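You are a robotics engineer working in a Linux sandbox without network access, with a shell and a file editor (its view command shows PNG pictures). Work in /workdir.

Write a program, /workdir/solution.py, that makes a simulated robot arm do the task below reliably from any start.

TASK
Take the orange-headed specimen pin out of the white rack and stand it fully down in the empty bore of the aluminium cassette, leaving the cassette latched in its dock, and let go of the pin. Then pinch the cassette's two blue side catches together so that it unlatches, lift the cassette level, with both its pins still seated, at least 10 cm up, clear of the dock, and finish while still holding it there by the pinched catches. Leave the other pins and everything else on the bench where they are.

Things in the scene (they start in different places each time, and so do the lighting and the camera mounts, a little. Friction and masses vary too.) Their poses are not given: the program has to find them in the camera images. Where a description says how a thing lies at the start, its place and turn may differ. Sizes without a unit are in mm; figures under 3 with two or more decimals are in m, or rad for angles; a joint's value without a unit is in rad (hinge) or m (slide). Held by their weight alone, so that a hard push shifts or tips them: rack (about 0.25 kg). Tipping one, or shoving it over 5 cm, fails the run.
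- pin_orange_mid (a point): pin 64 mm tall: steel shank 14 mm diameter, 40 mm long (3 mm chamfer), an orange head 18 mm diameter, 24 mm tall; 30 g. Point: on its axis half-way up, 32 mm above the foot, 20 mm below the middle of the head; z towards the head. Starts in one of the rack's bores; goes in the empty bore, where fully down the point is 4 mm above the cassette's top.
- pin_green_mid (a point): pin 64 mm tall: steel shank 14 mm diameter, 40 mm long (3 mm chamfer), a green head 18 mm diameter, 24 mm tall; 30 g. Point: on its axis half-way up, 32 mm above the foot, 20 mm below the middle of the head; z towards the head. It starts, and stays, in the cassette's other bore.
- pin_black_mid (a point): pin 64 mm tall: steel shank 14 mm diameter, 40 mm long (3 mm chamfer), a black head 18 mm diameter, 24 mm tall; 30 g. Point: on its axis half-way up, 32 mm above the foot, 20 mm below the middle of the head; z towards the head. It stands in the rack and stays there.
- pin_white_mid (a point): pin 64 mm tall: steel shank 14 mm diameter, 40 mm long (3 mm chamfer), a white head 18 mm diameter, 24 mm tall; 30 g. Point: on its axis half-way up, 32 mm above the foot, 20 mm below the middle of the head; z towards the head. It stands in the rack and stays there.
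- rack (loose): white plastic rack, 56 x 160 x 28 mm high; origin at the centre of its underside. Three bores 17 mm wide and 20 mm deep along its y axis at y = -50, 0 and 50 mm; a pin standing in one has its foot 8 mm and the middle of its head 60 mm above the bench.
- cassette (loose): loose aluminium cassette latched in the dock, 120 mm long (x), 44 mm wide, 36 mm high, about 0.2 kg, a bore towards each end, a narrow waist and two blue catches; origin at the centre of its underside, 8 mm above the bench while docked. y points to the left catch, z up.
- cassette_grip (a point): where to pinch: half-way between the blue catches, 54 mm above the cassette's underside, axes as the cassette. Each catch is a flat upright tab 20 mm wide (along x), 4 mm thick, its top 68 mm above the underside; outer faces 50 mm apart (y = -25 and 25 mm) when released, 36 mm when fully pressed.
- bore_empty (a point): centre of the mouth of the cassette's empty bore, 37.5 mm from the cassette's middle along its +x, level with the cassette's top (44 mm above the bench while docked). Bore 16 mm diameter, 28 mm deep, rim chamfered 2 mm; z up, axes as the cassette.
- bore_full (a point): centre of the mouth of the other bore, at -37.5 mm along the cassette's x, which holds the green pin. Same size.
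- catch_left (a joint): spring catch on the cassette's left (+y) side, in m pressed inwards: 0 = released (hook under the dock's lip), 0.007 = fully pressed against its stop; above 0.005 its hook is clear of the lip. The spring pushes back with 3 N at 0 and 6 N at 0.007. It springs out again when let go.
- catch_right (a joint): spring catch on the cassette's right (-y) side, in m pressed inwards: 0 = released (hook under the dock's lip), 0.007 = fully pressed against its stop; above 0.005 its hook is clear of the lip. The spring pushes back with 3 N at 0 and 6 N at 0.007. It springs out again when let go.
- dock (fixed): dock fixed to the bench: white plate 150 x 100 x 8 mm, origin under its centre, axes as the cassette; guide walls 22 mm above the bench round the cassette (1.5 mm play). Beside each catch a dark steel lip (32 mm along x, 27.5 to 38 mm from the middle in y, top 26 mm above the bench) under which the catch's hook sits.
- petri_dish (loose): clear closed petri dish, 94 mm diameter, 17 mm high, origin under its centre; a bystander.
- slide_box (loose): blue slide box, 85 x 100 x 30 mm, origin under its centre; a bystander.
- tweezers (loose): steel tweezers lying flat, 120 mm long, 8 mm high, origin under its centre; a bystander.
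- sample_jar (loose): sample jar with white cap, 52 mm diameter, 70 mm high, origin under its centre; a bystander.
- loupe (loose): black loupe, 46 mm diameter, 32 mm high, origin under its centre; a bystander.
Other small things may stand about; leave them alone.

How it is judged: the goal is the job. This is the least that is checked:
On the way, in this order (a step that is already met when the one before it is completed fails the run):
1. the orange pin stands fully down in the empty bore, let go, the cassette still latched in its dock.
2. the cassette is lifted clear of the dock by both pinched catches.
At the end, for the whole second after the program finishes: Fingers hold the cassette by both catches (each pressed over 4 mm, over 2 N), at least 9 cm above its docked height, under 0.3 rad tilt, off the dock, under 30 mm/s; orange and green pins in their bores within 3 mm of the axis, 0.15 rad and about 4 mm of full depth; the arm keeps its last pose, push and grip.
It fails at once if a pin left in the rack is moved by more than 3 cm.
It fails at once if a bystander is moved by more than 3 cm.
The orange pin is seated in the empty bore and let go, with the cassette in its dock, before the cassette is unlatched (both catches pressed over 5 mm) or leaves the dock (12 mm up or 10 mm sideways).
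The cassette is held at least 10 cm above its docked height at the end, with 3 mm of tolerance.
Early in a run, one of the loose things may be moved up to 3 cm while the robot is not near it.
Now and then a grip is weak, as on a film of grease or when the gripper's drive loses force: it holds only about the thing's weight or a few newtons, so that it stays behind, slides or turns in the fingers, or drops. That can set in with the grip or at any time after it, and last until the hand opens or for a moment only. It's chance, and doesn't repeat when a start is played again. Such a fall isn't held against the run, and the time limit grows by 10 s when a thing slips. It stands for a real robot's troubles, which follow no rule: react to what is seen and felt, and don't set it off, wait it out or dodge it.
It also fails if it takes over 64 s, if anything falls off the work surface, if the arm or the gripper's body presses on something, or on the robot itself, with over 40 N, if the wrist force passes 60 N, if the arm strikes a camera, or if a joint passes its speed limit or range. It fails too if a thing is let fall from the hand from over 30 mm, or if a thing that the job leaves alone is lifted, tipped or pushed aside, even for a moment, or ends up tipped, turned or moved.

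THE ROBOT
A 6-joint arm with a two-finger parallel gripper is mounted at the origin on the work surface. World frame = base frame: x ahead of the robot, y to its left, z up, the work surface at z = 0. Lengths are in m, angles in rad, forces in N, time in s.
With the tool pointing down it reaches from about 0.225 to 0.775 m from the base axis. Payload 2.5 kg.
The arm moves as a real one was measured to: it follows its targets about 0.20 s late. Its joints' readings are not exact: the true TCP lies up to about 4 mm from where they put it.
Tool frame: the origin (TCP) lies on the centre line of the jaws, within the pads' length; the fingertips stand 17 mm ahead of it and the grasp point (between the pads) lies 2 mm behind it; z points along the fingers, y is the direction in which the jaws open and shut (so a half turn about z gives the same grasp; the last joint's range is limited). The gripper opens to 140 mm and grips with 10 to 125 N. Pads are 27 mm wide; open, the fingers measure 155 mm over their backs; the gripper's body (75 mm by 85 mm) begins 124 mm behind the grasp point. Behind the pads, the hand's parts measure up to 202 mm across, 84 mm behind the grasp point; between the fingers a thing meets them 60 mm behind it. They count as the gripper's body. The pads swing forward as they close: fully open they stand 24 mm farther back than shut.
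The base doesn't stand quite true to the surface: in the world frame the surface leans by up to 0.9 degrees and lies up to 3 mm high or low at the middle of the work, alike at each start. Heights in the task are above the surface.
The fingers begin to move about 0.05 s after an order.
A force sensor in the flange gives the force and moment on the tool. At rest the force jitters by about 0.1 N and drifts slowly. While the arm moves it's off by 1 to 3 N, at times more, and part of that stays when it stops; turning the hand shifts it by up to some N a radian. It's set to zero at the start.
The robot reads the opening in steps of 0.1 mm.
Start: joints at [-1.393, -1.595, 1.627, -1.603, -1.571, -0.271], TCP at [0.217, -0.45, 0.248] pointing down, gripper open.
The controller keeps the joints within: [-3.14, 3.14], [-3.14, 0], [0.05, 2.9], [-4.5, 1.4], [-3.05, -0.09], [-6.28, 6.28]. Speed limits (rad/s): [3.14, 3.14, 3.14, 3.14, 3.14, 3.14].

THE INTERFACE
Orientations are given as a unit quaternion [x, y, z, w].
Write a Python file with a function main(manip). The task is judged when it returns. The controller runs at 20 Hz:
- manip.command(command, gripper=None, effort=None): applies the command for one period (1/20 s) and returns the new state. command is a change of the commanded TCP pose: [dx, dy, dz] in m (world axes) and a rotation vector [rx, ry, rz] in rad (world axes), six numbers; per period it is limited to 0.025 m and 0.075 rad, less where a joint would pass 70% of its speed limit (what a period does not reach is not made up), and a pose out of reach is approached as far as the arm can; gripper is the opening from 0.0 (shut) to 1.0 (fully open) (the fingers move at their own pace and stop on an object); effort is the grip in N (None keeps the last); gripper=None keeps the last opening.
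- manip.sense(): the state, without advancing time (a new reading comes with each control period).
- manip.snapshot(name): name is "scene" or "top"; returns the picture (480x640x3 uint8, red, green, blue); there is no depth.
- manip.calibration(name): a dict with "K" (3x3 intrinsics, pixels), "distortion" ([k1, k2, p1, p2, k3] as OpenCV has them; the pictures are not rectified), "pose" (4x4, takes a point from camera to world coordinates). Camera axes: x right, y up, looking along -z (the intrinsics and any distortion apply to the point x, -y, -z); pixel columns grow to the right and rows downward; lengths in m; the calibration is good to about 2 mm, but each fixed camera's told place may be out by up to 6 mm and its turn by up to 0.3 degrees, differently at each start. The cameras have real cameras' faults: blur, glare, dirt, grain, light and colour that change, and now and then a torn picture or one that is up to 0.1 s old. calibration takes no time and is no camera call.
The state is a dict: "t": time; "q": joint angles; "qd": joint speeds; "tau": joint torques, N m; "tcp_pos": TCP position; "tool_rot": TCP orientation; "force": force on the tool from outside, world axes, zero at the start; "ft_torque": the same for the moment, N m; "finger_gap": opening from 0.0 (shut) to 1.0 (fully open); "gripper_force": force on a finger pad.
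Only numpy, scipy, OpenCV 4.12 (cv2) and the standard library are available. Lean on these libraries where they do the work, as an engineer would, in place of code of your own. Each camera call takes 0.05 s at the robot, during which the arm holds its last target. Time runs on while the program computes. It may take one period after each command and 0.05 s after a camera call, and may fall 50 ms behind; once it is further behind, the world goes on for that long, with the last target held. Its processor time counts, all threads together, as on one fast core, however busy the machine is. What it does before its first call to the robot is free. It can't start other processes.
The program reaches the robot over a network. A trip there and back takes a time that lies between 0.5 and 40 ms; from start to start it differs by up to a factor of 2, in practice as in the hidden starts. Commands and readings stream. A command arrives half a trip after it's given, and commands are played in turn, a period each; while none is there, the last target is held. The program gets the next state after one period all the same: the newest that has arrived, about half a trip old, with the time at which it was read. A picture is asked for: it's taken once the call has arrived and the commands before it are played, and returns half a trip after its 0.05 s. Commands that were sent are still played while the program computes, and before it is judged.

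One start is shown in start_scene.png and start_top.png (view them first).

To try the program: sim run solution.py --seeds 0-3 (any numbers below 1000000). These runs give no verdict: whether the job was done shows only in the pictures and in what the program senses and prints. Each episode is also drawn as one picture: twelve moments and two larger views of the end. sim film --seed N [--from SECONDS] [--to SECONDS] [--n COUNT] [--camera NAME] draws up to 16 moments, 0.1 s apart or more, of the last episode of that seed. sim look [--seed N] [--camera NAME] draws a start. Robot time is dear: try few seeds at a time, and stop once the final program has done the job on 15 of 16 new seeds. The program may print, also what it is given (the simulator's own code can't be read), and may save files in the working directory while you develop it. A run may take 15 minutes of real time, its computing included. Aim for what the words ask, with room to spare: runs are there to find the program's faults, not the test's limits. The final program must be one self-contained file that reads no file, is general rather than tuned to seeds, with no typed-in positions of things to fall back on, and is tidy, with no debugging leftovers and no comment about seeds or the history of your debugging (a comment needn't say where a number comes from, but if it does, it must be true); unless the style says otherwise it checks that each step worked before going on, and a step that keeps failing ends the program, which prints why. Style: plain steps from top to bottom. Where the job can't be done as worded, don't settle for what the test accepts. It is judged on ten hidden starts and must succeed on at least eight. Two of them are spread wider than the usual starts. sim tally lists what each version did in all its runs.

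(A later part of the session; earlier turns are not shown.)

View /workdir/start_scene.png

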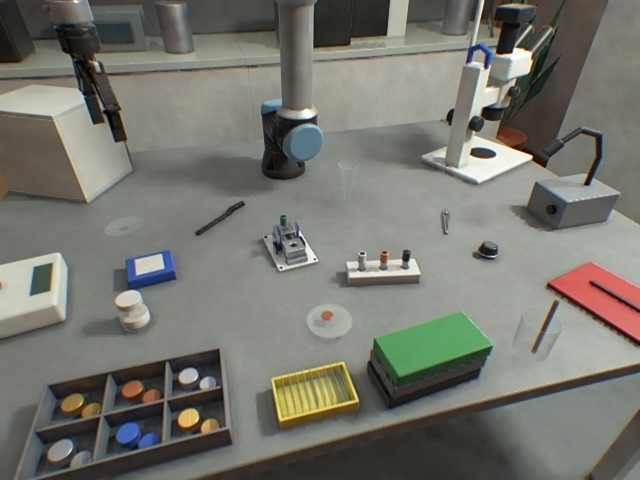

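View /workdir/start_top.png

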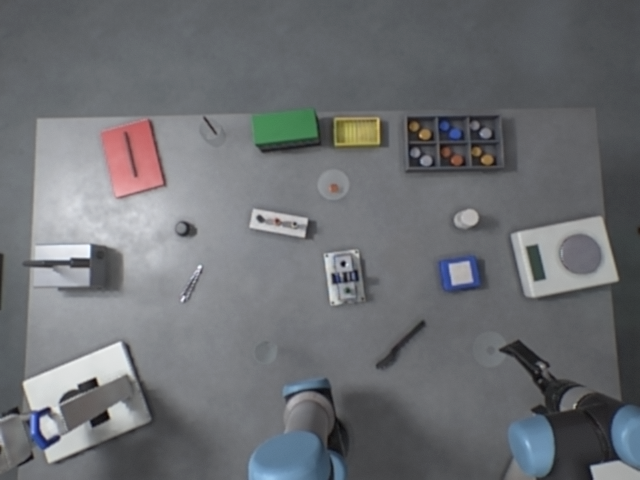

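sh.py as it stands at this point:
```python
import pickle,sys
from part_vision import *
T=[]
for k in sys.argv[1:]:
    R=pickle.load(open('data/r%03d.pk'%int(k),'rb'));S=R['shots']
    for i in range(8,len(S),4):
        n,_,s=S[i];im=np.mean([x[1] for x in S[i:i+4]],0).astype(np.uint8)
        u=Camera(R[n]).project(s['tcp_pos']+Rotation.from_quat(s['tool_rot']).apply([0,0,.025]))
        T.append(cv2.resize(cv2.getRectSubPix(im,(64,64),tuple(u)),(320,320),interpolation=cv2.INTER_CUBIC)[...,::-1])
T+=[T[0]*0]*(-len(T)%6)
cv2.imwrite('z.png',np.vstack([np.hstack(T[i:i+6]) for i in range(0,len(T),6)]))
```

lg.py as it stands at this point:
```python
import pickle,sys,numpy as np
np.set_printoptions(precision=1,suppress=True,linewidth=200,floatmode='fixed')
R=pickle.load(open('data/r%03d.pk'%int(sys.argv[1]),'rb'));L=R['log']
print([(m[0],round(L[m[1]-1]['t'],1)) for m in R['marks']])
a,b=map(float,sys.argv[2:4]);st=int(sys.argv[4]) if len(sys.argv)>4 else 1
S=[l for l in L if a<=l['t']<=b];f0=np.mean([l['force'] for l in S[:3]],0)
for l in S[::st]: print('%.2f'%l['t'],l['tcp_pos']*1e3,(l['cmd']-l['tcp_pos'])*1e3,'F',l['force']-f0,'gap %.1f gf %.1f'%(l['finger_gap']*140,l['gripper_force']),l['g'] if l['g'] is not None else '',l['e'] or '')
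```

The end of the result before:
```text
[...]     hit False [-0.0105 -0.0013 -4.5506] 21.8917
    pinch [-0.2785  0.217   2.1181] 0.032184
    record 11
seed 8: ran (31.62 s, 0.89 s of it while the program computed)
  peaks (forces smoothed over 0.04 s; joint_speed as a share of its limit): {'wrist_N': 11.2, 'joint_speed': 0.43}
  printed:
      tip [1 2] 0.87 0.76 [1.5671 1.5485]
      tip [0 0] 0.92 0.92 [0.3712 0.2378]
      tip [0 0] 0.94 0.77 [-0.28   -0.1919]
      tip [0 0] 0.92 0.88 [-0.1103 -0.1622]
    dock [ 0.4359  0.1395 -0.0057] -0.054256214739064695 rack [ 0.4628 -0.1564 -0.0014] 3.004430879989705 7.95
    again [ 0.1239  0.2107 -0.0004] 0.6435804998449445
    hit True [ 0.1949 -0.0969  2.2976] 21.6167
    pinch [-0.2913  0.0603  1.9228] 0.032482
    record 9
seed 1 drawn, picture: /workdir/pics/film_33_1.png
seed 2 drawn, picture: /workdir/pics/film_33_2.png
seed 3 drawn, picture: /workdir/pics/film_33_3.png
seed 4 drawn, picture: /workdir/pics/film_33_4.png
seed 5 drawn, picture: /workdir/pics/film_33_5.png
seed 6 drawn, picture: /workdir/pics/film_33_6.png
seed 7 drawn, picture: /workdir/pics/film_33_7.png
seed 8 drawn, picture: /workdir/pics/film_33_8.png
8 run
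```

```bash
cd /workdir; python3 sh.py 10 7 11; python3 lg.py 7 10 21.5 4; python3 lg.py 11 10.5 22 6
```

View /workdir/z.png

```text
[('grip', 11.0), ('lifted', 12.8), ('inspect', 14.2), ('insert', 16.3), ('pinch', 24.5), ('end', 28.8)]
10.04 [504.9   9.3 122.0] [ 0.0 -0.0 -1.7] F [ 0.1 -0.0 -0.3] gap 39.9 gf 0.0  
10.24 [505.1   9.3 117.7] [ -0.2  -0.1 -25.3] F [ 0.5 -1.1  0.7] gap 39.9 gf 0.0  
10.44 [505.3   9.1  93.6] [ -0.4  -0.0 -29.3] F [-1.3 -1.0 -0.6] gap 39.9 gf 0.0  
10.64 [504.9   9.1  69.8] [ 0.0 -0.0 -7.1] F [-0.4 -0.7 -1.3] gap 39.9 gf 0.0  
10.84 [504.9   9.1  63.7] [ 0.0 -0.0 -1.0] F [-0.1 -0.3 -0.3] gap 39.9 gf 0.0  
11.04 [504.9   9.1  62.8] [ 0.0 -0.0 -0.1] F [-0.1 -0.5  0.2] gap 39.9 gf 0.0  
11.24 [504.9   9.1  62.7] [ 0.0  0.0 -0.0] F [ 0.0 -0.5  0.1] gap 35.9 gf 0.0 0.1607142857142857 10
11.44 [504.9   9.1  62.7] [ 0.0 -0.0  0.0] F [-0.4 -0.0 -0.2] gap 18.3 gf 0.1 0.1178571428571428 10
11.64 [504.9   9.1  62.7] [-0.0 -0.0 -0.0] F [-0.6 -0.1  0.8] gap 17.1 gf 11.5 0.0 11.428571428571429
11.84 [504.9   9.1  62.7] [ 0.0 -0.0  0.0] F [-0.4 -0.1 -0.3] gap 17.9 gf 1.0 0.0 17.142857142857142
12.04 [504.9   9.1  62.7] [ 0.0 -0.0  0.0] F [-0.4 -0.2 -0.2] gap 17.9 gf 1.0 0.0 20
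12.24 [504.9   9.1  62.7] [ 0.1 -0.0  6.4] F [-0.2 -0.4 -0.3] gap 17.9 gf 1.0  
12.44 [504.7   9.1  71.8] [ 0.2 -0.0 35.2] F [ 0.1 -0.5 -2.3] gap 17.9 gf 0.7  
12.64 [505.3   9.0 105.0] [-0.4  0.1 44.2] F [ 0.6 -1.2 -0.7] gap 0.1 gf 0.0  
12.84 [505.7   8.9 143.1] [-0.3 -1.5 19.6] F [-0.3 -0.5  0.2] gap 0.0 gf 0.0  
13.04 [506.6   4.3 159.6] [  8.7 -30.9   3.1] F [-0.3  0.8 -0.1] gap 0.0 gf 0.0  
13.24 [515.9 -26.7 162.4] [ 16.5 -58.8   0.3] F [-1.3  0.4 -0.6] gap 0.0 gf 0.0  
13.44 [532.2 -80.6 162.9] [ 17.4 -63.8  -0.2] F [ 0.1  0.4 -0.7] gap 0.0 gf 0.0  
13.64 [ 548.4 -136.6  162.9] [ 11.1 -41.7  -0.2] F [ 0.9 -1.0 -0.5] gap 0.0 gf 0.0  
13.84 [ 557.6 -170.6  162.7] [ 2.4 -9.4  0.0] F [ 0.2 -1.1 -0.8] gap 0.0 gf 0.0  
14.04 [ 559.6 -178.7  162.7] [ 0.4 -1.3  0.0] F [-0.2  0.5 -0.4] gap 0.0 gf 0.0  
14.24 [ 559.9 -179.8  162.7] [ 0.1 -0.2  0.0] F [ 0.0  0.5 -0.7] gap 0.0 gf 0.0  
14.74 [ 560.9 -178.5  162.7] [10.4 17.4  0.0] F [-1.0 -0.0 -0.3] gap 0.0 gf 0.0  
14.94 [ 571.9 -160.8  162.7] [20.6 34.7 -0.0] F [-0.9 -0.9 -0.4] gap 0.0 gf 0.0  
15.14 [ 590.4 -130.2  162.8] [13.4 23.0 -0.1] F [0.6 0.8 0.4] gap 0.0 gf 0.0  
15.34 [ 601.4 -111.6  161.1] [  2.4   4.4 -19.2] F [0.3 0.3 0.4] gap 0.0 gf 0.0  
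15.54 [ 603.8 -107.9  141.9] [  0.0   0.7 -32.0] F [ 0.8 -0.1  0.3] gap 0.0 gf 0.0  
15.74 [ 603.8 -107.3  114.7] [  0.0   0.1 -11.1] F [ 0.8 -0.0 -1.0] gap 0.0 gf 0.0  
15.94 [ 603.8 -107.2  105.3] [ 0.1  0.0 -1.7] F [ 0.3 -0.2 -0.2] gap 0.0 gf 0.0  
16.14 [ 603.8 -107.2  103.9] [ 0.0  0.0 -0.2] F [-0.1 -0.3 -0.1] gap 0.0 gf 0.0  
16.34 [ 603.8 -107.2  103.7] [ 0.0  0.0 -0.4] F [ 0.0 -0.2 -0.1] gap 0.0 gf 0.0  
16.54 [ 603.8 -107.2  103.2] [-0.0  0.0 -1.5] F [-0.1 -0.2  0.1] gap 0.0 gf 0.0  
16.74 [ 603.8 -107.2  101.8] [ 0.0 -0.0 -1.7] F [ 0.0 -0.3 -0.1] gap 0.0 gf 0.0  
16.94 [ 603.8 -107.2  100.2] [-0.0 -0.0 -1.7] F [-0.3  0.6  0.0] gap 0.0 gf 0.0  
17.14 [ 603.8 -107.2   98.6] [-0.0  0.0 -1.7] F [ 0.3  0.4 -0.2] gap 0.0 gf 0.0  
17.34 [ 603.8 -107.2   97.0] [-0.0  0.0 -1.8] F [0.2 0.2 0.2] gap 0.0 gf 0.0  
17.54 [ 603.8 -107.2   95.4] [ 0.0 -0.0 -1.7] F [ 0.1  0.1 -0.1] gap 0.0 gf 0.0  
17.74 [ 603.8 -107.2   93.8] [ 0.0 -0.0 -1.7] F [0.3 0.3 0.1] gap 0.0 gf 0.0  
17.94 [ 603.8 -107.2   92.2] [ 0.0 -0.0 -1.7] F [0.3 0.2 0.1] gap 0.0 gf 0.0  
18.14 [ 603.8 -107.2   90.6] [ 0.0 -0.0 -1.7] F [ 0.5 -0.6 -0.0] gap 0.0 gf 0.0  
18.34 [ 603.8 -107.2   89.0] [-0.0  0.0 -3.3] F [ 0.7 -0.0  0.4] gap 0.0 gf 0.0  
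18.54 [ 603.8 -107.2   85.9] [-0.0  0.0 -4.2] F [ 0.4 -0.0  0.0] gap 0.0 gf 0.0  
18.74 [ 603.8 -107.2   82.0] [-0.0  0.0 -4.3] F [ 0.1  0.2 -0.2] gap 0.0 gf 0.0  
18.94 [ 603.8 -107.2   78.1] [ 0.0  0.0 -2.9] F [0.5 0.1 0.3] gap 0.0 gf 0.0  
19.14 [ 603.8 -107.2   75.5] [ 0.0 -0.0 -1.4] F [ 0.1 -0.1 -0.4] gap 0.0 gf 0.0  
19.34 [ 603.8 -107.2   74.3] [ 0.0 -0.0 -1.1] F [ 0.1 -0.3  0.3] gap 0.0 gf 0.0  
19.54 [ 603.8 -107.2   73.3] [ 0.0 -0.0 -1.1] F [ 0.4 -0.2  0.0] gap 0.0 gf 0.0  
19.74 [ 603.8 -107.2   72.3] [ 0.0 -0.0 -1.1] F [ 0.4 -0.1  0.3] gap 0.0 gf 0.0  
19.94 [ 603.8 -107.2   71.3] [ 0.0 -0.0 -1.1] F [0.2 0.2 0.4] gap 0.0 gf 0.0  
20.14 [ 603.8 -107.2   70.3] [ 0.0 -0.0 -1.1] F [ 0.1  0.1 -0.2] gap 0.0 gf 0.0  
20.34 [ 603.8 -107.2   69.3] [ 0.0 -0.0 -1.1] F [-0.2  0.0  0.1] gap 0.0 gf 0.0  
20.54 [ 603.8 -107.2   68.3] [ 0.0 -0.0 -1.1] F [ 0.3  0.1 -0.0] gap 0.0 gf 0.0  
20.74 [ 603.8 -107.2   67.3] [ 0.0 -0.0 -1.1] F [-0.3 -0.1  0.0] gap 0.0 gf 0.0  
20.94 [ 603.8 -107.2   66.3] [ 0.0 -0.0 -1.1] F [0.3 0.2 0.0] gap 0.0 gf 0.0  
21.14 [ 603.8 -107.2   65.3] [ 0.0 -0.0 -0.6] F [0.3 0.2 0.1] gap 0.0 gf 0.0  
[('grip', 11.0), ('lifted', 12.8), ('inspect', 14.9), ('insert', 17.0), ('pinch', 25.6), ('end', 30.1)]
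10.53 [446.3 311.9  80.6] [ -0.2  -0.0 -19.3] F [ 0.1 -0.5  0.1] gap 39.9 gf 0.0  
10.82 [446.1 311.9  62.5] [ 0.0  0.0 -1.2] F [0.1 0.6 0.2] gap 39.9 gf 0.0  
11.12 [446.2 311.9  61.4] [ 0.0  0.0 -0.1] F [0.4 0.8 0.0] gap 39.9 gf 0.0  
11.43 [446.2 311.9  61.3] [-0.0  0.0 -0.0] F [0.6 0.7 0.3] gap 18.9 gf 0.0 0.1178571428571428 10
11.72 [446.2 311.9  61.3] [ 0.0 -0.0 -0.0] F [ 0.2  0.3 -0.1] gap 17.4 gf 8.9 0.0 14.285714285714285
12.03 [446.2 311.9  61.3] [0.0 0.0 0.0] F [0.7 0.5 0.1] gap 17.9 gf 0.8 0.0 20
12.32 [446.0 311.8  62.4] [ 0.1  0.1 21.5] F [ 0.4  0.6 -1.1] gap 17.9 gf 0.8  
12.62 [446.5 312.0 100.2] [-0.3 -0.1 47.6] F [ 0.8  1.6 -0.9] gap 0.7 gf 0.0  
12.93 [446.8 311.9 151.7] [ 3.4 -9.2  9.6] F [-0.6  1.1  0.5] gap 0.0 gf 0.0  
13.22 [456.3 289.7 160.8] [ 21.6 -49.3   0.5] F [-1.0  1.6 -0.7] gap 0.0 gf 0.0  
13.53 [488.5 219.1 161.3] [ 32.7 -76.5  -0.0] F [-0.7  0.9 -1.4] gap 0.0 gf 0.0  
13.82 [533.3 119.9 161.4] [ 34.5 -82.2  -0.1] F [-0.8  1.1 -0.2] gap 0.0 gf 0.0  
14.12 [577.6  19.4 161.5] [ 27.2 -65.2  -0.2] F [-0.8  1.8 -0.4] gap 0.0 gf 0.0  
14.43 [609.4 -54.4 161.4] [ 10.6 -25.6  -0.1] F [-0.0  1.0 -1.1] gap 0.0 gf 0.0  
14.72 [619.2 -78.2 161.2] [ 0.8 -1.8  0.1] F [-0.4  1.2 -0.3] gap 0.0 gf 0.0  
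15.39 [620.0 -80.0 161.3] [ 4.8 -3.4 -0.0] F [-0.2  1.3 -0.3] gap 0.0 gf 0.0  
15.69 [635.1 -90.5 161.6] [ 29.8 -21.4  -0.3] F [-1.1  1.6 -1.1] gap 0.0 gf 0.0  
15.99 [ 668.2 -114.3  161.2] [  6.7  -4.8 -12.0] F [-0.6  1.3  0.2] gap 0.0 gf 0.0  
16.29 [ 674.8 -118.9  136.8] [  0.1  -0.2 -30.2] F [-0.4  1.1 -0.5] gap 0.0 gf 0.0  
16.59 [ 674.9 -119.1  108.0] [ 0.0 -0.0 -3.1] F [-0.4  1.1 -0.1] gap 0.0 gf 0.0  
16.89 [ 674.9 -119.1  105.1] [ 0.0  0.0 -0.2] F [-0.2  1.1 -0.2] gap 0.0 gf 0.0  
17.19 [ 675.0 -119.1  104.8] [-0.0  0.0 -1.4] F [-0.2  1.0  0.0] gap 0.0 gf 0.0  
17.49 [ 675.0 -119.1  102.8] [ 0.0  0.0 -1.9] F [-0.1  1.0 -0.5] gap 0.0 gf 0.0  
17.79 [ 675.0 -119.1  100.4] [ 0.0  0.0 -1.9] F [-0.3  1.6 -0.3] gap 0.0 gf 0.0  
18.09 [ 675.0 -119.1   98.0] [ 0.0  0.0 -1.9] F [-0.4  1.5  0.2] gap 0.0 gf 0.0  
18.39 [ 674.9 -119.1   95.6] [ 0.0 -0.0 -1.9] F [-0.6  1.1  0.4] gap 0.0 gf 0.0  
18.69 [ 675.0 -119.1   93.2] [ 0.0 -0.0 -1.9] F [-0.6  1.3  0.1] gap 0.0 gf 0.0  
18.99 [ 674.9 -119.1   90.8] [ 0.0  0.0 -2.9] F [-0.5  1.2 -0.3] gap 0.0 gf 0.0  
19.29 [ 675.0 -119.1   86.5] [-0.0  0.0 -4.6] F [-0.1  1.1 -0.1] gap 0.0 gf 0.0  
19.59 [ 675.0 -119.1   80.6] [-0.0 -0.0 -3.9] F [-0.4  1.3 -0.1] gap 0.0 gf 0.0  
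19.89 [ 674.9 -119.1   76.6] [ 0.0  0.0 -1.4] F [-0.1  1.6  0.0] gap 0.0 gf 0.0  
20.19 [ 675.0 -119.1   74.9] [ 0.0 -0.0 -1.2] F [-0.1  1.5  0.2] gap 0.0 gf 0.0  
20.49 [ 674.9 -119.1   73.4] [ 0.0 -0.0 -1.2] F [-0.2  1.3  0.4] gap 0.0 gf 0.0  
20.79 [ 674.9 -119.1   71.9] [ 0.0  0.0 -1.2] F [-0.1  1.3  0.2] gap 0.0 gf 0.0  
21.09 [ 674.9 -119.1   70.4] [ 0.0  0.0 -1.2] F [-0.6  1.3 -0.1] gap 0.0 gf 0.0  
21.39 [ 674.9 -119.1   68.9] [ 0.0 -0.0 -1.2] F [-0.4  1.2  0.2] gap 0.0 gf 0.0  
21.69 [ 675.0 -119.1   67.4] [ 0.0 -0.0 -1.2] F [-0.4  1.4  0.2] gap 0.0 gf 0.0
```

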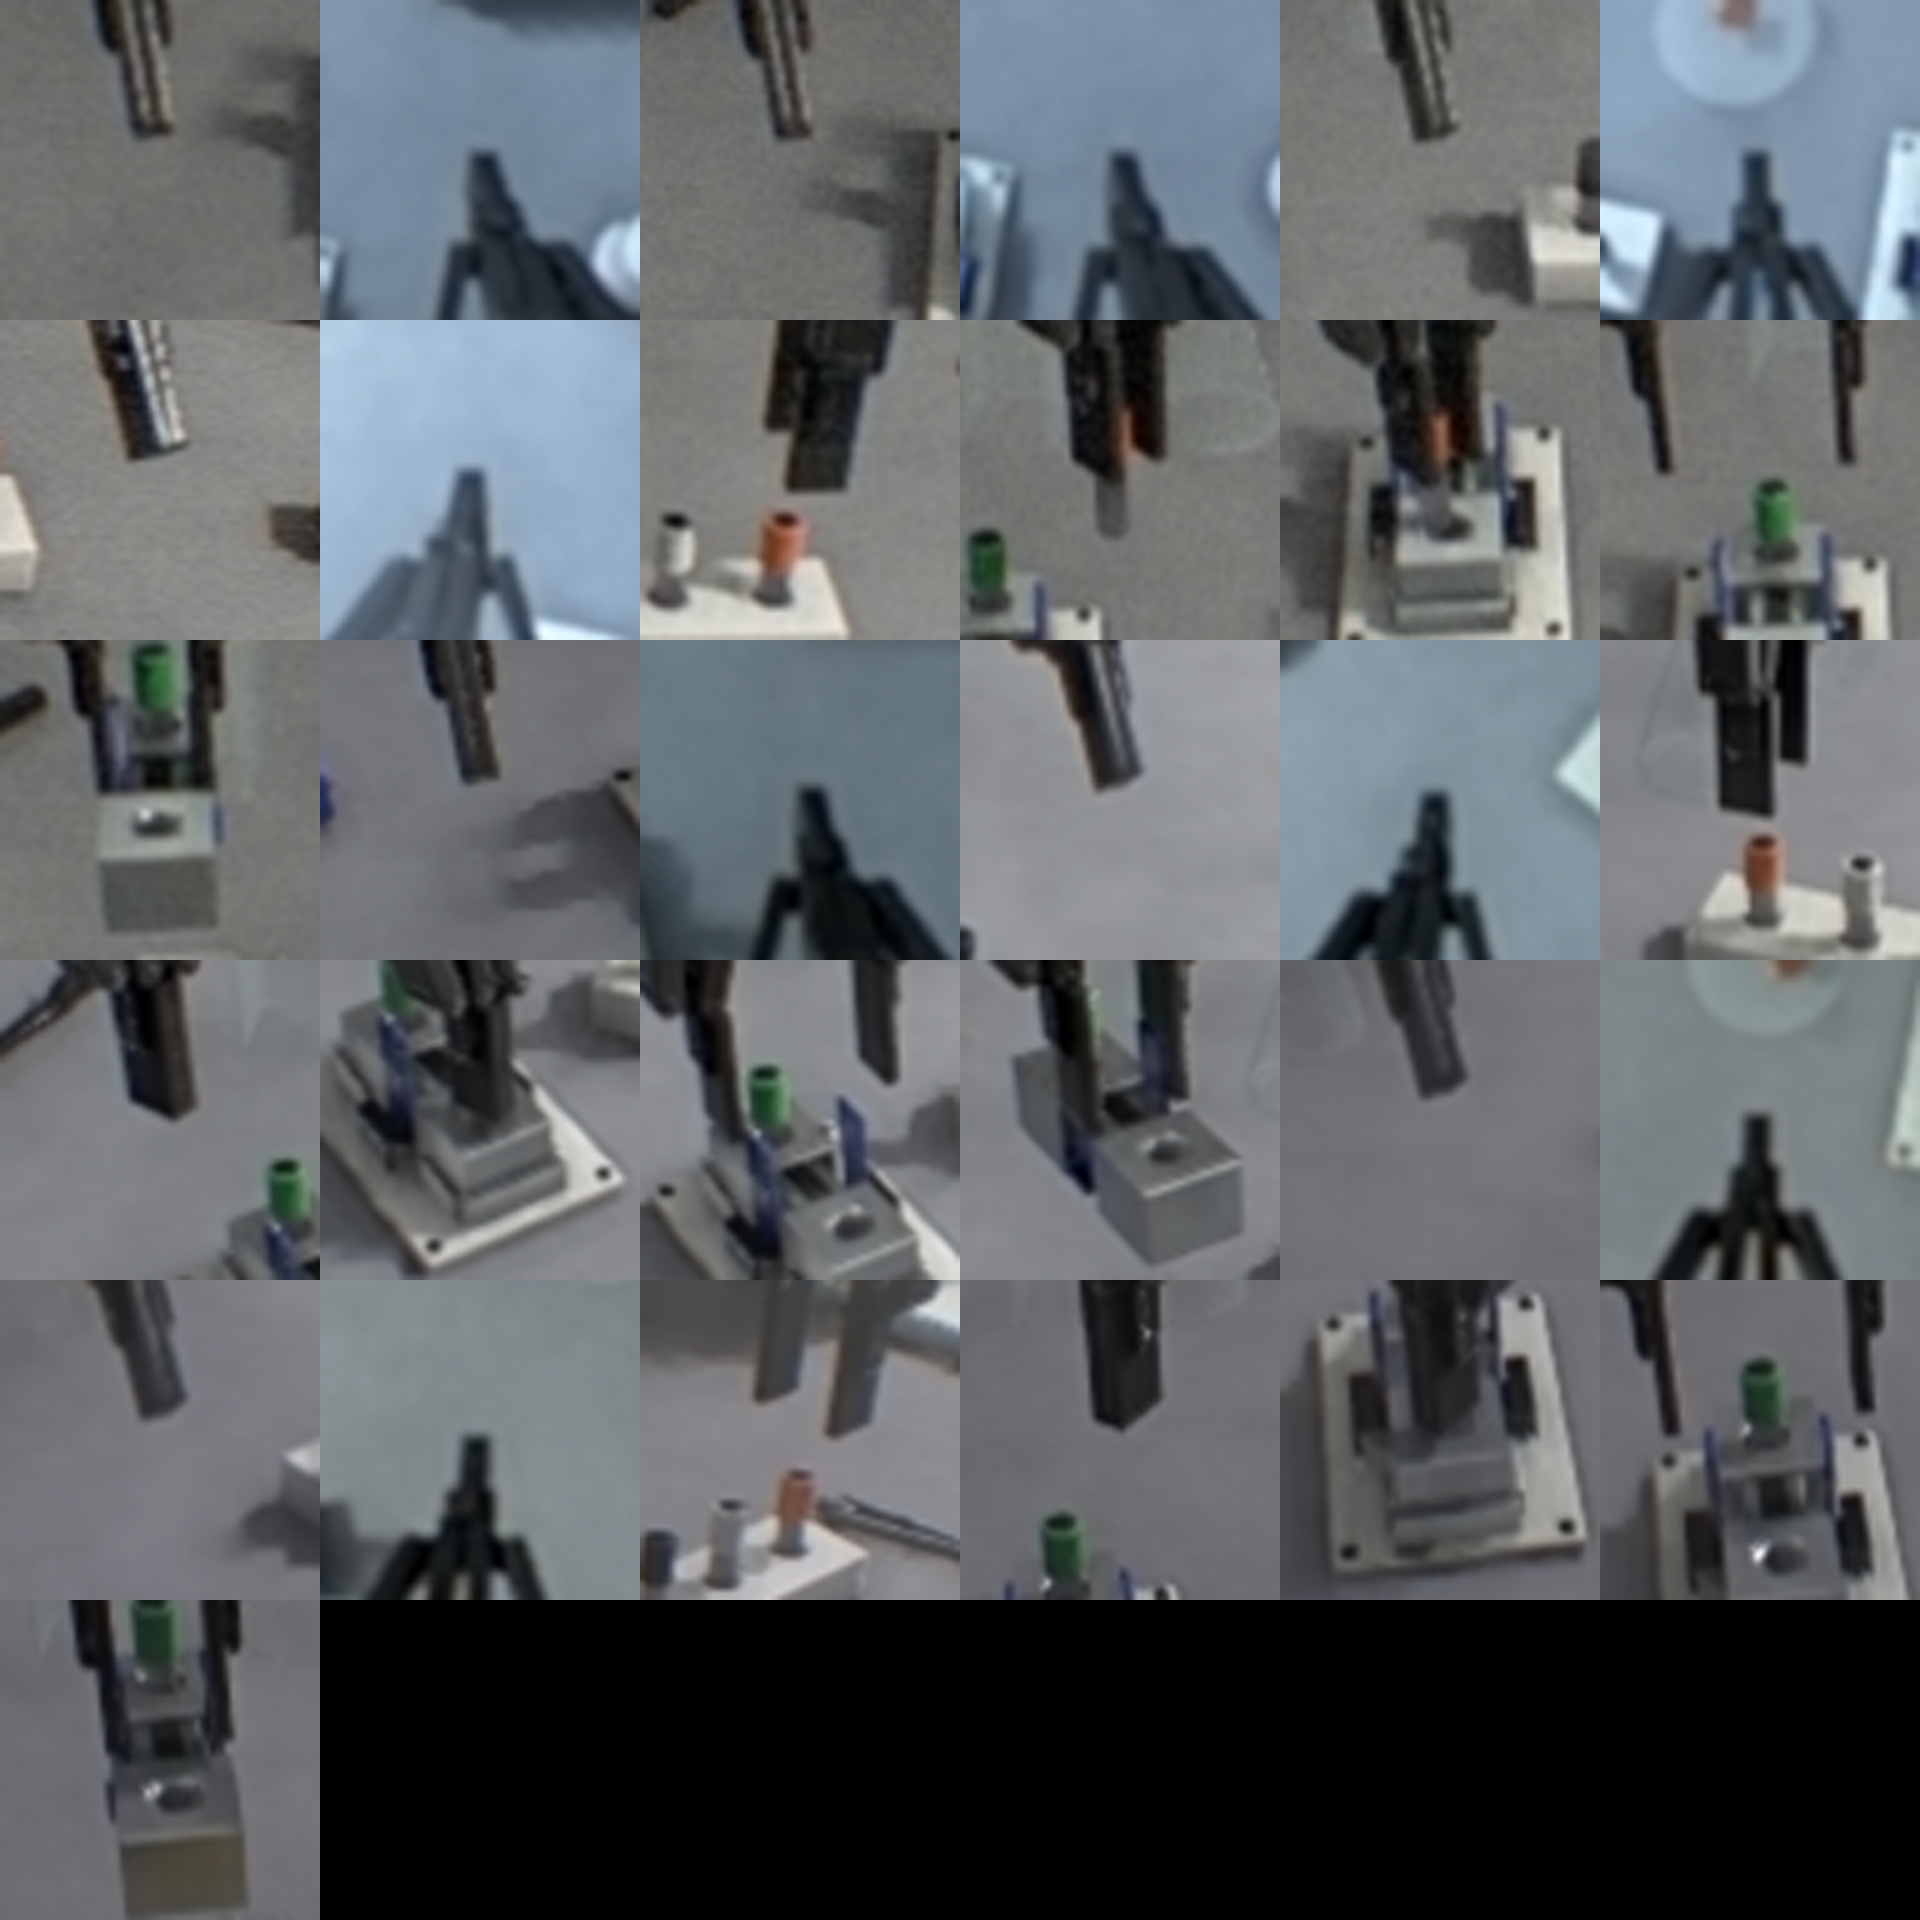

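```bash
cd /workdir; python3 lg.py 10 20.4 22.4; python3 lg.py 5 24.3 29 2
```

```bash
cd /workdir; sim film --seed 5 --from 20.8 --to 24 --n 8 --camera scene; ls -t pics | head -1
```

```text
[('grip', 14.4), ('lifted', 16.2), ('inspect', 17.8), ('insert', 20.6), ('pinch', 25.7), ('end', 30.0)]
20.44 [ 584.6 -148.9  101.2] [-2.7  0.3 -4.5] F [-0.1  0.1 -0.3] gap 16.5 gf 25.4  
20.49 [ 584.6 -148.9  101.2] [-2.7  0.4 -4.5] F [-0.0 -0.0  0.0] gap 16.5 gf 25.4  
20.54 [ 584.6 -148.9  101.2] [-2.7  0.4 -4.5] F [ 0.1 -0.0  0.3] gap 16.5 gf 25.5  
20.59 [ 584.6 -148.9  101.2] [-2.7  0.4 -4.5] F [0.1 0.1 0.3] gap 16.5 gf 25.5  
20.64 [ 584.6 -148.9  101.2] [-2.6  0.4 -4.5] F [0.1 0.0 0.4] gap 16.5 gf 25.5  
20.69 [ 584.6 -148.9  101.2] [-2.6  0.4 -4.9] F [ 0.1 -0.2  0.2] gap 16.5 gf 25.5  
20.74 [ 584.6 -148.9  101.2] [-2.6  0.4 -5.3] F [ 0.1 -0.1  0.5] gap 16.5 gf 25.5  
20.79 [ 584.6 -148.9  101.2] [-2.7  0.4 -5.6] F [-0.1  0.3  1.5] gap 16.5 gf 25.6  
20.84 [ 584.7 -149.0  101.0] [-2.7  0.5 -5.9] F [ 1.1 -0.5  1.4] gap 16.5 gf 26.2  
20.89 [ 584.8 -149.0  101.0] [-2.9  0.5 -6.2] F [ 0.7 -0.0  3.9] gap 16.5 gf 26.6  
20.94 [ 585.0 -149.0  100.9] [-3.0  0.5 -6.5] F [0.7 0.6 6.6] gap 16.5 gf 27.0  
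20.99 [ 585.1 -149.0  100.8] [-1.5  0.0 -2.2] F [0.5 1.0 9.5] gap 16.5 gf 27.5  
21.04 [ 585.2 -149.0  100.5] [-1.6  0.0 -2.0] F [1.0 1.0 9.2] gap 16.5 gf 27.8  
21.09 [ 585.3 -149.0  100.7] [-1.7 -0.0 -2.2] F [0.9 0.2 0.6] gap 16.5 gf 27.1  
21.14 [ 585.3 -149.0  100.9] [-1.7 -0.0 -2.4] F [ 0.9 -0.5 -5.7] gap 16.5 gf 26.4  
21.51 [ 585.3 -149.1  101.4] [-1.7  0.1 -2.9] F [  0.8  -1.7 -16.2] gap 16.5 gf 25.1 0.24285714285714285 
21.56 [ 585.3 -149.1  101.4] [-1.7  0.1 -2.8] F [  3.2  -7.2 -42.7] gap 18.9 gf 0.2  
21.61 [ 584.0 -149.0   99.6] [-0.4  0.0 -1.1] F [  1.4  -7.4 -49.0] gap 30.7 gf 0.0  
21.66 [ 583.7 -149.0   98.8] [-0.0 -0.0 -0.3] F [  2.2  -7.5 -48.7] gap 34.0 gf 0.0  
21.71 [ 583.6 -149.0   98.6] [ 0.0 -0.0 -0.1] F [  2.2  -7.2 -48.6] gap 34.0 gf 0.0  
21.76 [ 583.6 -149.0   98.6] [ 0.0 -0.0  1.3] F [  2.3  -6.9 -48.5] gap 34.0 gf 0.0  
21.81 [ 583.6 -149.0   98.6] [ 0.0 -0.0  5.0] F [  2.2  -7.1 -48.5] gap 34.0 gf 0.0  
21.86 [ 583.6 -149.0   98.7] [ 0.1 -0.0 10.2] F [  2.4  -7.2 -48.7] gap 34.0 gf 0.0  
21.91 [ 583.5 -149.0   99.6] [ 0.1 -0.0 15.6] F [  2.1  -7.0 -49.2] gap 34.0 gf 0.0  
21.96 [ 583.5 -148.9  101.5] [ 0.1 -0.1 20.3] F [  2.4  -7.3 -49.5] gap 34.0 gf 0.0  
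22.01 [ 583.5 -148.9  104.7] [ 0.1 -0.1 23.5] F [  2.1  -7.7 -49.6] gap 34.0 gf 0.0  
22.06 [ 583.6 -149.0  109.0] [ 0.1 -0.0 24.5] F [  2.0  -7.4 -49.8] gap 34.0 gf 0.0  
22.11 [ 583.6 -149.0  114.0] [ 0.0  0.0 23.1] F [  2.3  -6.3 -49.7] gap 34.0 gf 0.0  
22.16 [ 583.7 -149.0  119.4] [-0.1  0.0 19.1] F [  2.6  -6.9 -49.3] gap 34.0 gf 0.0  
22.21 [ 583.8 -149.1  124.7] [-0.2  0.1 13.9] F [  2.9  -6.9 -48.7] gap 34.0 gf 0.0 0.4857142857142857 
22.26 [ 583.9 -149.1  129.2] [-0.7  0.2  9.4] F [  2.1  -6.8 -47.8] gap 36.4 gf 0.0  
22.31 [ 583.9 -149.1  132.5] [-1.9  0.4  6.0] F [  2.2  -6.9 -48.7] gap 48.0 gf 0.0  
22.36 [ 583.8 -149.1  134.8] [-3.7  0.8  3.8] F [  2.1  -6.9 -48.2] gap 60.5 gf 0.0  
[('grip', 10.8), ('lifted', 12.6), ('inspect', 15.1), ('insert', 17.1), ('pinch', 25.0), ('end', 29.9)]
24.32 [ 468.4 -298.3  107.3] [ -0.2   0.2 -28.2] F [ 0.2 -0.6  0.6] gap 67.9 gf 0.0  
24.42 [ 468.4 -298.4   95.4] [ -0.2   0.2 -27.4] F [-0.2  0.1 -0.3] gap 67.9 gf 0.0  
24.52 [ 468.3 -298.3   82.3] [ -0.1   0.1 -16.1] F [ 0.7  0.6 -1.7] gap 67.9 gf 0.0  
24.62 [ 468.2 -298.1   73.1] [ 0.0 -0.0 -6.9] F [-0.4  0.6 -1.6] gap 67.9 gf 0.0  
24.72 [ 468.2 -298.1   68.9] [ 0.0 -0.0 -2.7] F [-0.4  0.9 -0.7] gap 67.9 gf 0.0  
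24.82 [ 468.2 -298.1   67.2] [ 0.0 -0.0 -1.0] F [-0.4  0.5 -0.6] gap 67.9 gf 0.0  
24.92 [ 468.2 -298.1   66.6] [ 0.0 -0.0 -0.4] F [-0.3  0.5 -0.3] gap 67.9 gf 0.0  
25.02 [ 468.2 -298.1   66.3] [ 0.0 -0.0 -0.1] F [-0.1  0.3 -0.4] gap 67.9 gf 0.0  
25.12 [ 468.2 -298.1   66.3] [ 0.0  0.0 -0.1] F [-0.2  0.3 -0.3] gap 67.9 gf 0.0  
25.22 [ 468.2 -298.1   66.2] [ 0.0  0.0 -0.0] F [-0.1  0.6 -0.5] gap 63.9 gf 0.0 0.38928571428571423 10
25.32 [ 468.2 -298.1   66.2] [ 0.0  0.0 -0.0] F [ 0.0  0.5 -0.3] gap 53.3 gf 0.0 0.3678571428571428 10
25.42 [ 468.1 -298.0   66.2] [ 0.0 -0.1  0.0] F [-1.0  2.1  1.7] gap 50.4 gf 1.0 0.34642857142857136 10
25.52 [ 468.3 -298.2   66.4] [-0.1  0.1 -0.1] F [-1.2  0.7  3.3] gap 47.4 gf 3.5 0.3249999999999999 10
25.62 [ 468.3 -298.3   66.6] [-0.2  0.3 -0.1] F [-1.2  0.8  5.2] gap 44.4 gf 4.1 0.3035714285714285 10
25.72 [ 468.4 -298.4   66.8] [-0.3  0.4 -0.0] F [-1.3  0.7  6.2] gap 41.4 gf 4.8 0.28214285714285703 10
25.82 [ 468.3 -298.4   67.1] [-0.3  0.4  0.1] F [-1.4  0.9  6.3] gap 38.4 gf 5.4 0.26071428571428557 10
25.92 [ 468.3 -298.2   67.3] [-0.3  0.2  0.2] F [-3.7  5.7 10.5] gap 35.6 gf 8.7 0.23928571428571413 10
26.02 [ 468.1 -297.9   67.5] [-0.3  0.2  0.5] F [-1.7  3.3  4.9] gap 34.7 gf 9.5 0.2178571428571427 10
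26.12 [ 468.0 -297.8   67.7] [-0.3  0.2  0.5] F [-0.1  1.5 -0.2] gap 34.1 gf 11.9 0.0 12.142857142857142
26.22 [ 467.9 -297.7   67.9] [-0.2  0.1  0.3] F [ 0.4  0.7 -2.2] gap 33.4 gf 16.2 0.0 16.42857142857143
26.32 [ 467.8 -297.7   68.0] [-0.1  0.1  0.1] F [ 0.2  0.7 -1.7] gap 32.8 gf 20.4 0.0 20.714285714285715
26.42 [ 467.8 -297.6   68.2] [-0.1  0.1 -0.1] F [-0.6  0.9 -0.2] gap 32.2 gf 24.5 0.0 25.0
26.52 [ 467.8 -297.6   68.2] [-0.0  0.0 -0.1] F [ 0.1  0.6 -0.2] gap 32.2 gf 24.5 0.0 25
26.62 [ 467.8 -297.6   68.2] [-0.0  0.0 -0.1] F [ 0.1  0.4 -0.3] gap 32.2 gf 24.5 0.0 25
26.72 [ 467.8 -297.6   68.2] [-0.0  0.0  0.9] F [ 0.1  0.5 -0.6] gap 32.2 gf 24.5  
26.82 [ 467.7 -297.5   68.3] [ 0.1 -0.1  3.7] F [-0.1  0.1 -3.8] gap 32.0 gf 24.6  
26.92 [ 467.6 -297.4   69.4] [ 0.2 -0.2  7.1] F [-0.3  0.5 -4.0] gap 32.0 gf 24.6  
27.02 [ 467.6 -297.4   72.0] [ 0.2 -0.2 10.4] F [-0.1  0.6 -4.0] gap 32.0 gf 24.6  
27.12 [ 467.6 -297.4   76.2] [ 0.2 -0.2 13.3] F [-0.5  0.1 -3.9] gap 32.0 gf 24.6  
27.22 [ 467.6 -297.4   81.8] [ 0.2 -0.1 15.8] F [-0.0  0.3 -4.1] gap 32.0 gf 24.6  
27.32 [ 467.6 -297.5   88.6] [ 0.1 -0.1 17.9] F [-0.2  0.2 -3.7] gap 32.0 gf 24.6  
27.42 [ 467.6 -297.5   96.4] [ 0.1 -0.1 19.5] F [-0.2  0.5 -3.8] gap 32.0 gf 24.6  
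27.52 [ 467.7 -297.5  105.0] [ 0.1 -0.1 20.7] F [-0.3  0.1 -3.5] gap 32.0 gf 24.6  
27.62 [ 467.7 -297.5  114.2] [ 0.1 -0.0 21.3] F [-0.1  0.7 -3.6] gap 32.0 gf 24.6  
27.72 [ 467.7 -297.6  123.7] [ 0.0 -0.0 21.5] F [-0.6  0.8 -4.2] gap 32.0 gf 24.6  
27.82 [ 467.7 -297.6  133.5] [ 0.0 -0.0 21.2] F [-0.8  0.3 -3.6] gap 32.0 gf 24.6  
27.92 [ 467.7 -297.6  143.1] [ 0.0 -0.0 20.5] F [-0.8  0.3 -4.1] gap 32.0 gf 24.6  
28.02 [ 467.7 -297.6  152.5] [ 0.0 -0.0 19.2] F [-0.1  0.6 -3.6] gap 32.0 gf 24.6  
28.12 [ 467.7 -297.6  161.3] [ 0.0 -0.0 17.5] F [ 0.1  0.7 -3.7] gap 32.0 gf 24.6  
28.22 [ 467.7 -297.6  169.5] [ 0.0 -0.0 15.3] F [-0.1  1.1 -3.8] gap 32.0 gf 24.6  
28.32 [ 467.7 -297.6  176.6] [ 0.0 -0.0 12.6] F [ 0.0  0.1 -3.9] gap 32.0 gf 24.6  
28.42 [ 467.7 -297.6  182.7] [ 0.0 -0.0  9.4] F [-0.4  0.0 -3.8] gap 32.0 gf 24.6  
28.52 [ 467.7 -297.6  187.3] [ 0.0 -0.0  5.8] F [ 0.1  0.3 -3.3] gap 32.0 gf 24.6  
28.62 [ 467.7 -297.5  190.4] [ 0.1 -0.1  2.7] F [-0.4  0.4 -3.9] gap 32.0 gf 24.6  
28.72 [ 467.7 -297.5  191.9] [ 0.1 -0.1  1.2] F [-0.3  0.4 -4.0] gap 32.0 gf 24.6  
28.82 [ 467.6 -297.5  192.5] [ 0.1 -0.1  0.6] F [-0.1  0.4 -4.2] gap 32.0 gf 24.6  
28.92 [ 467.7 -297.5  192.7] [ 0.1 -0.1  0.4] F [-0.2  0.4 -4.3] gap 32.0 gf 24.6
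```

```text
picture: /workdir/pics/part_0_5.png
part_0_5.png
```

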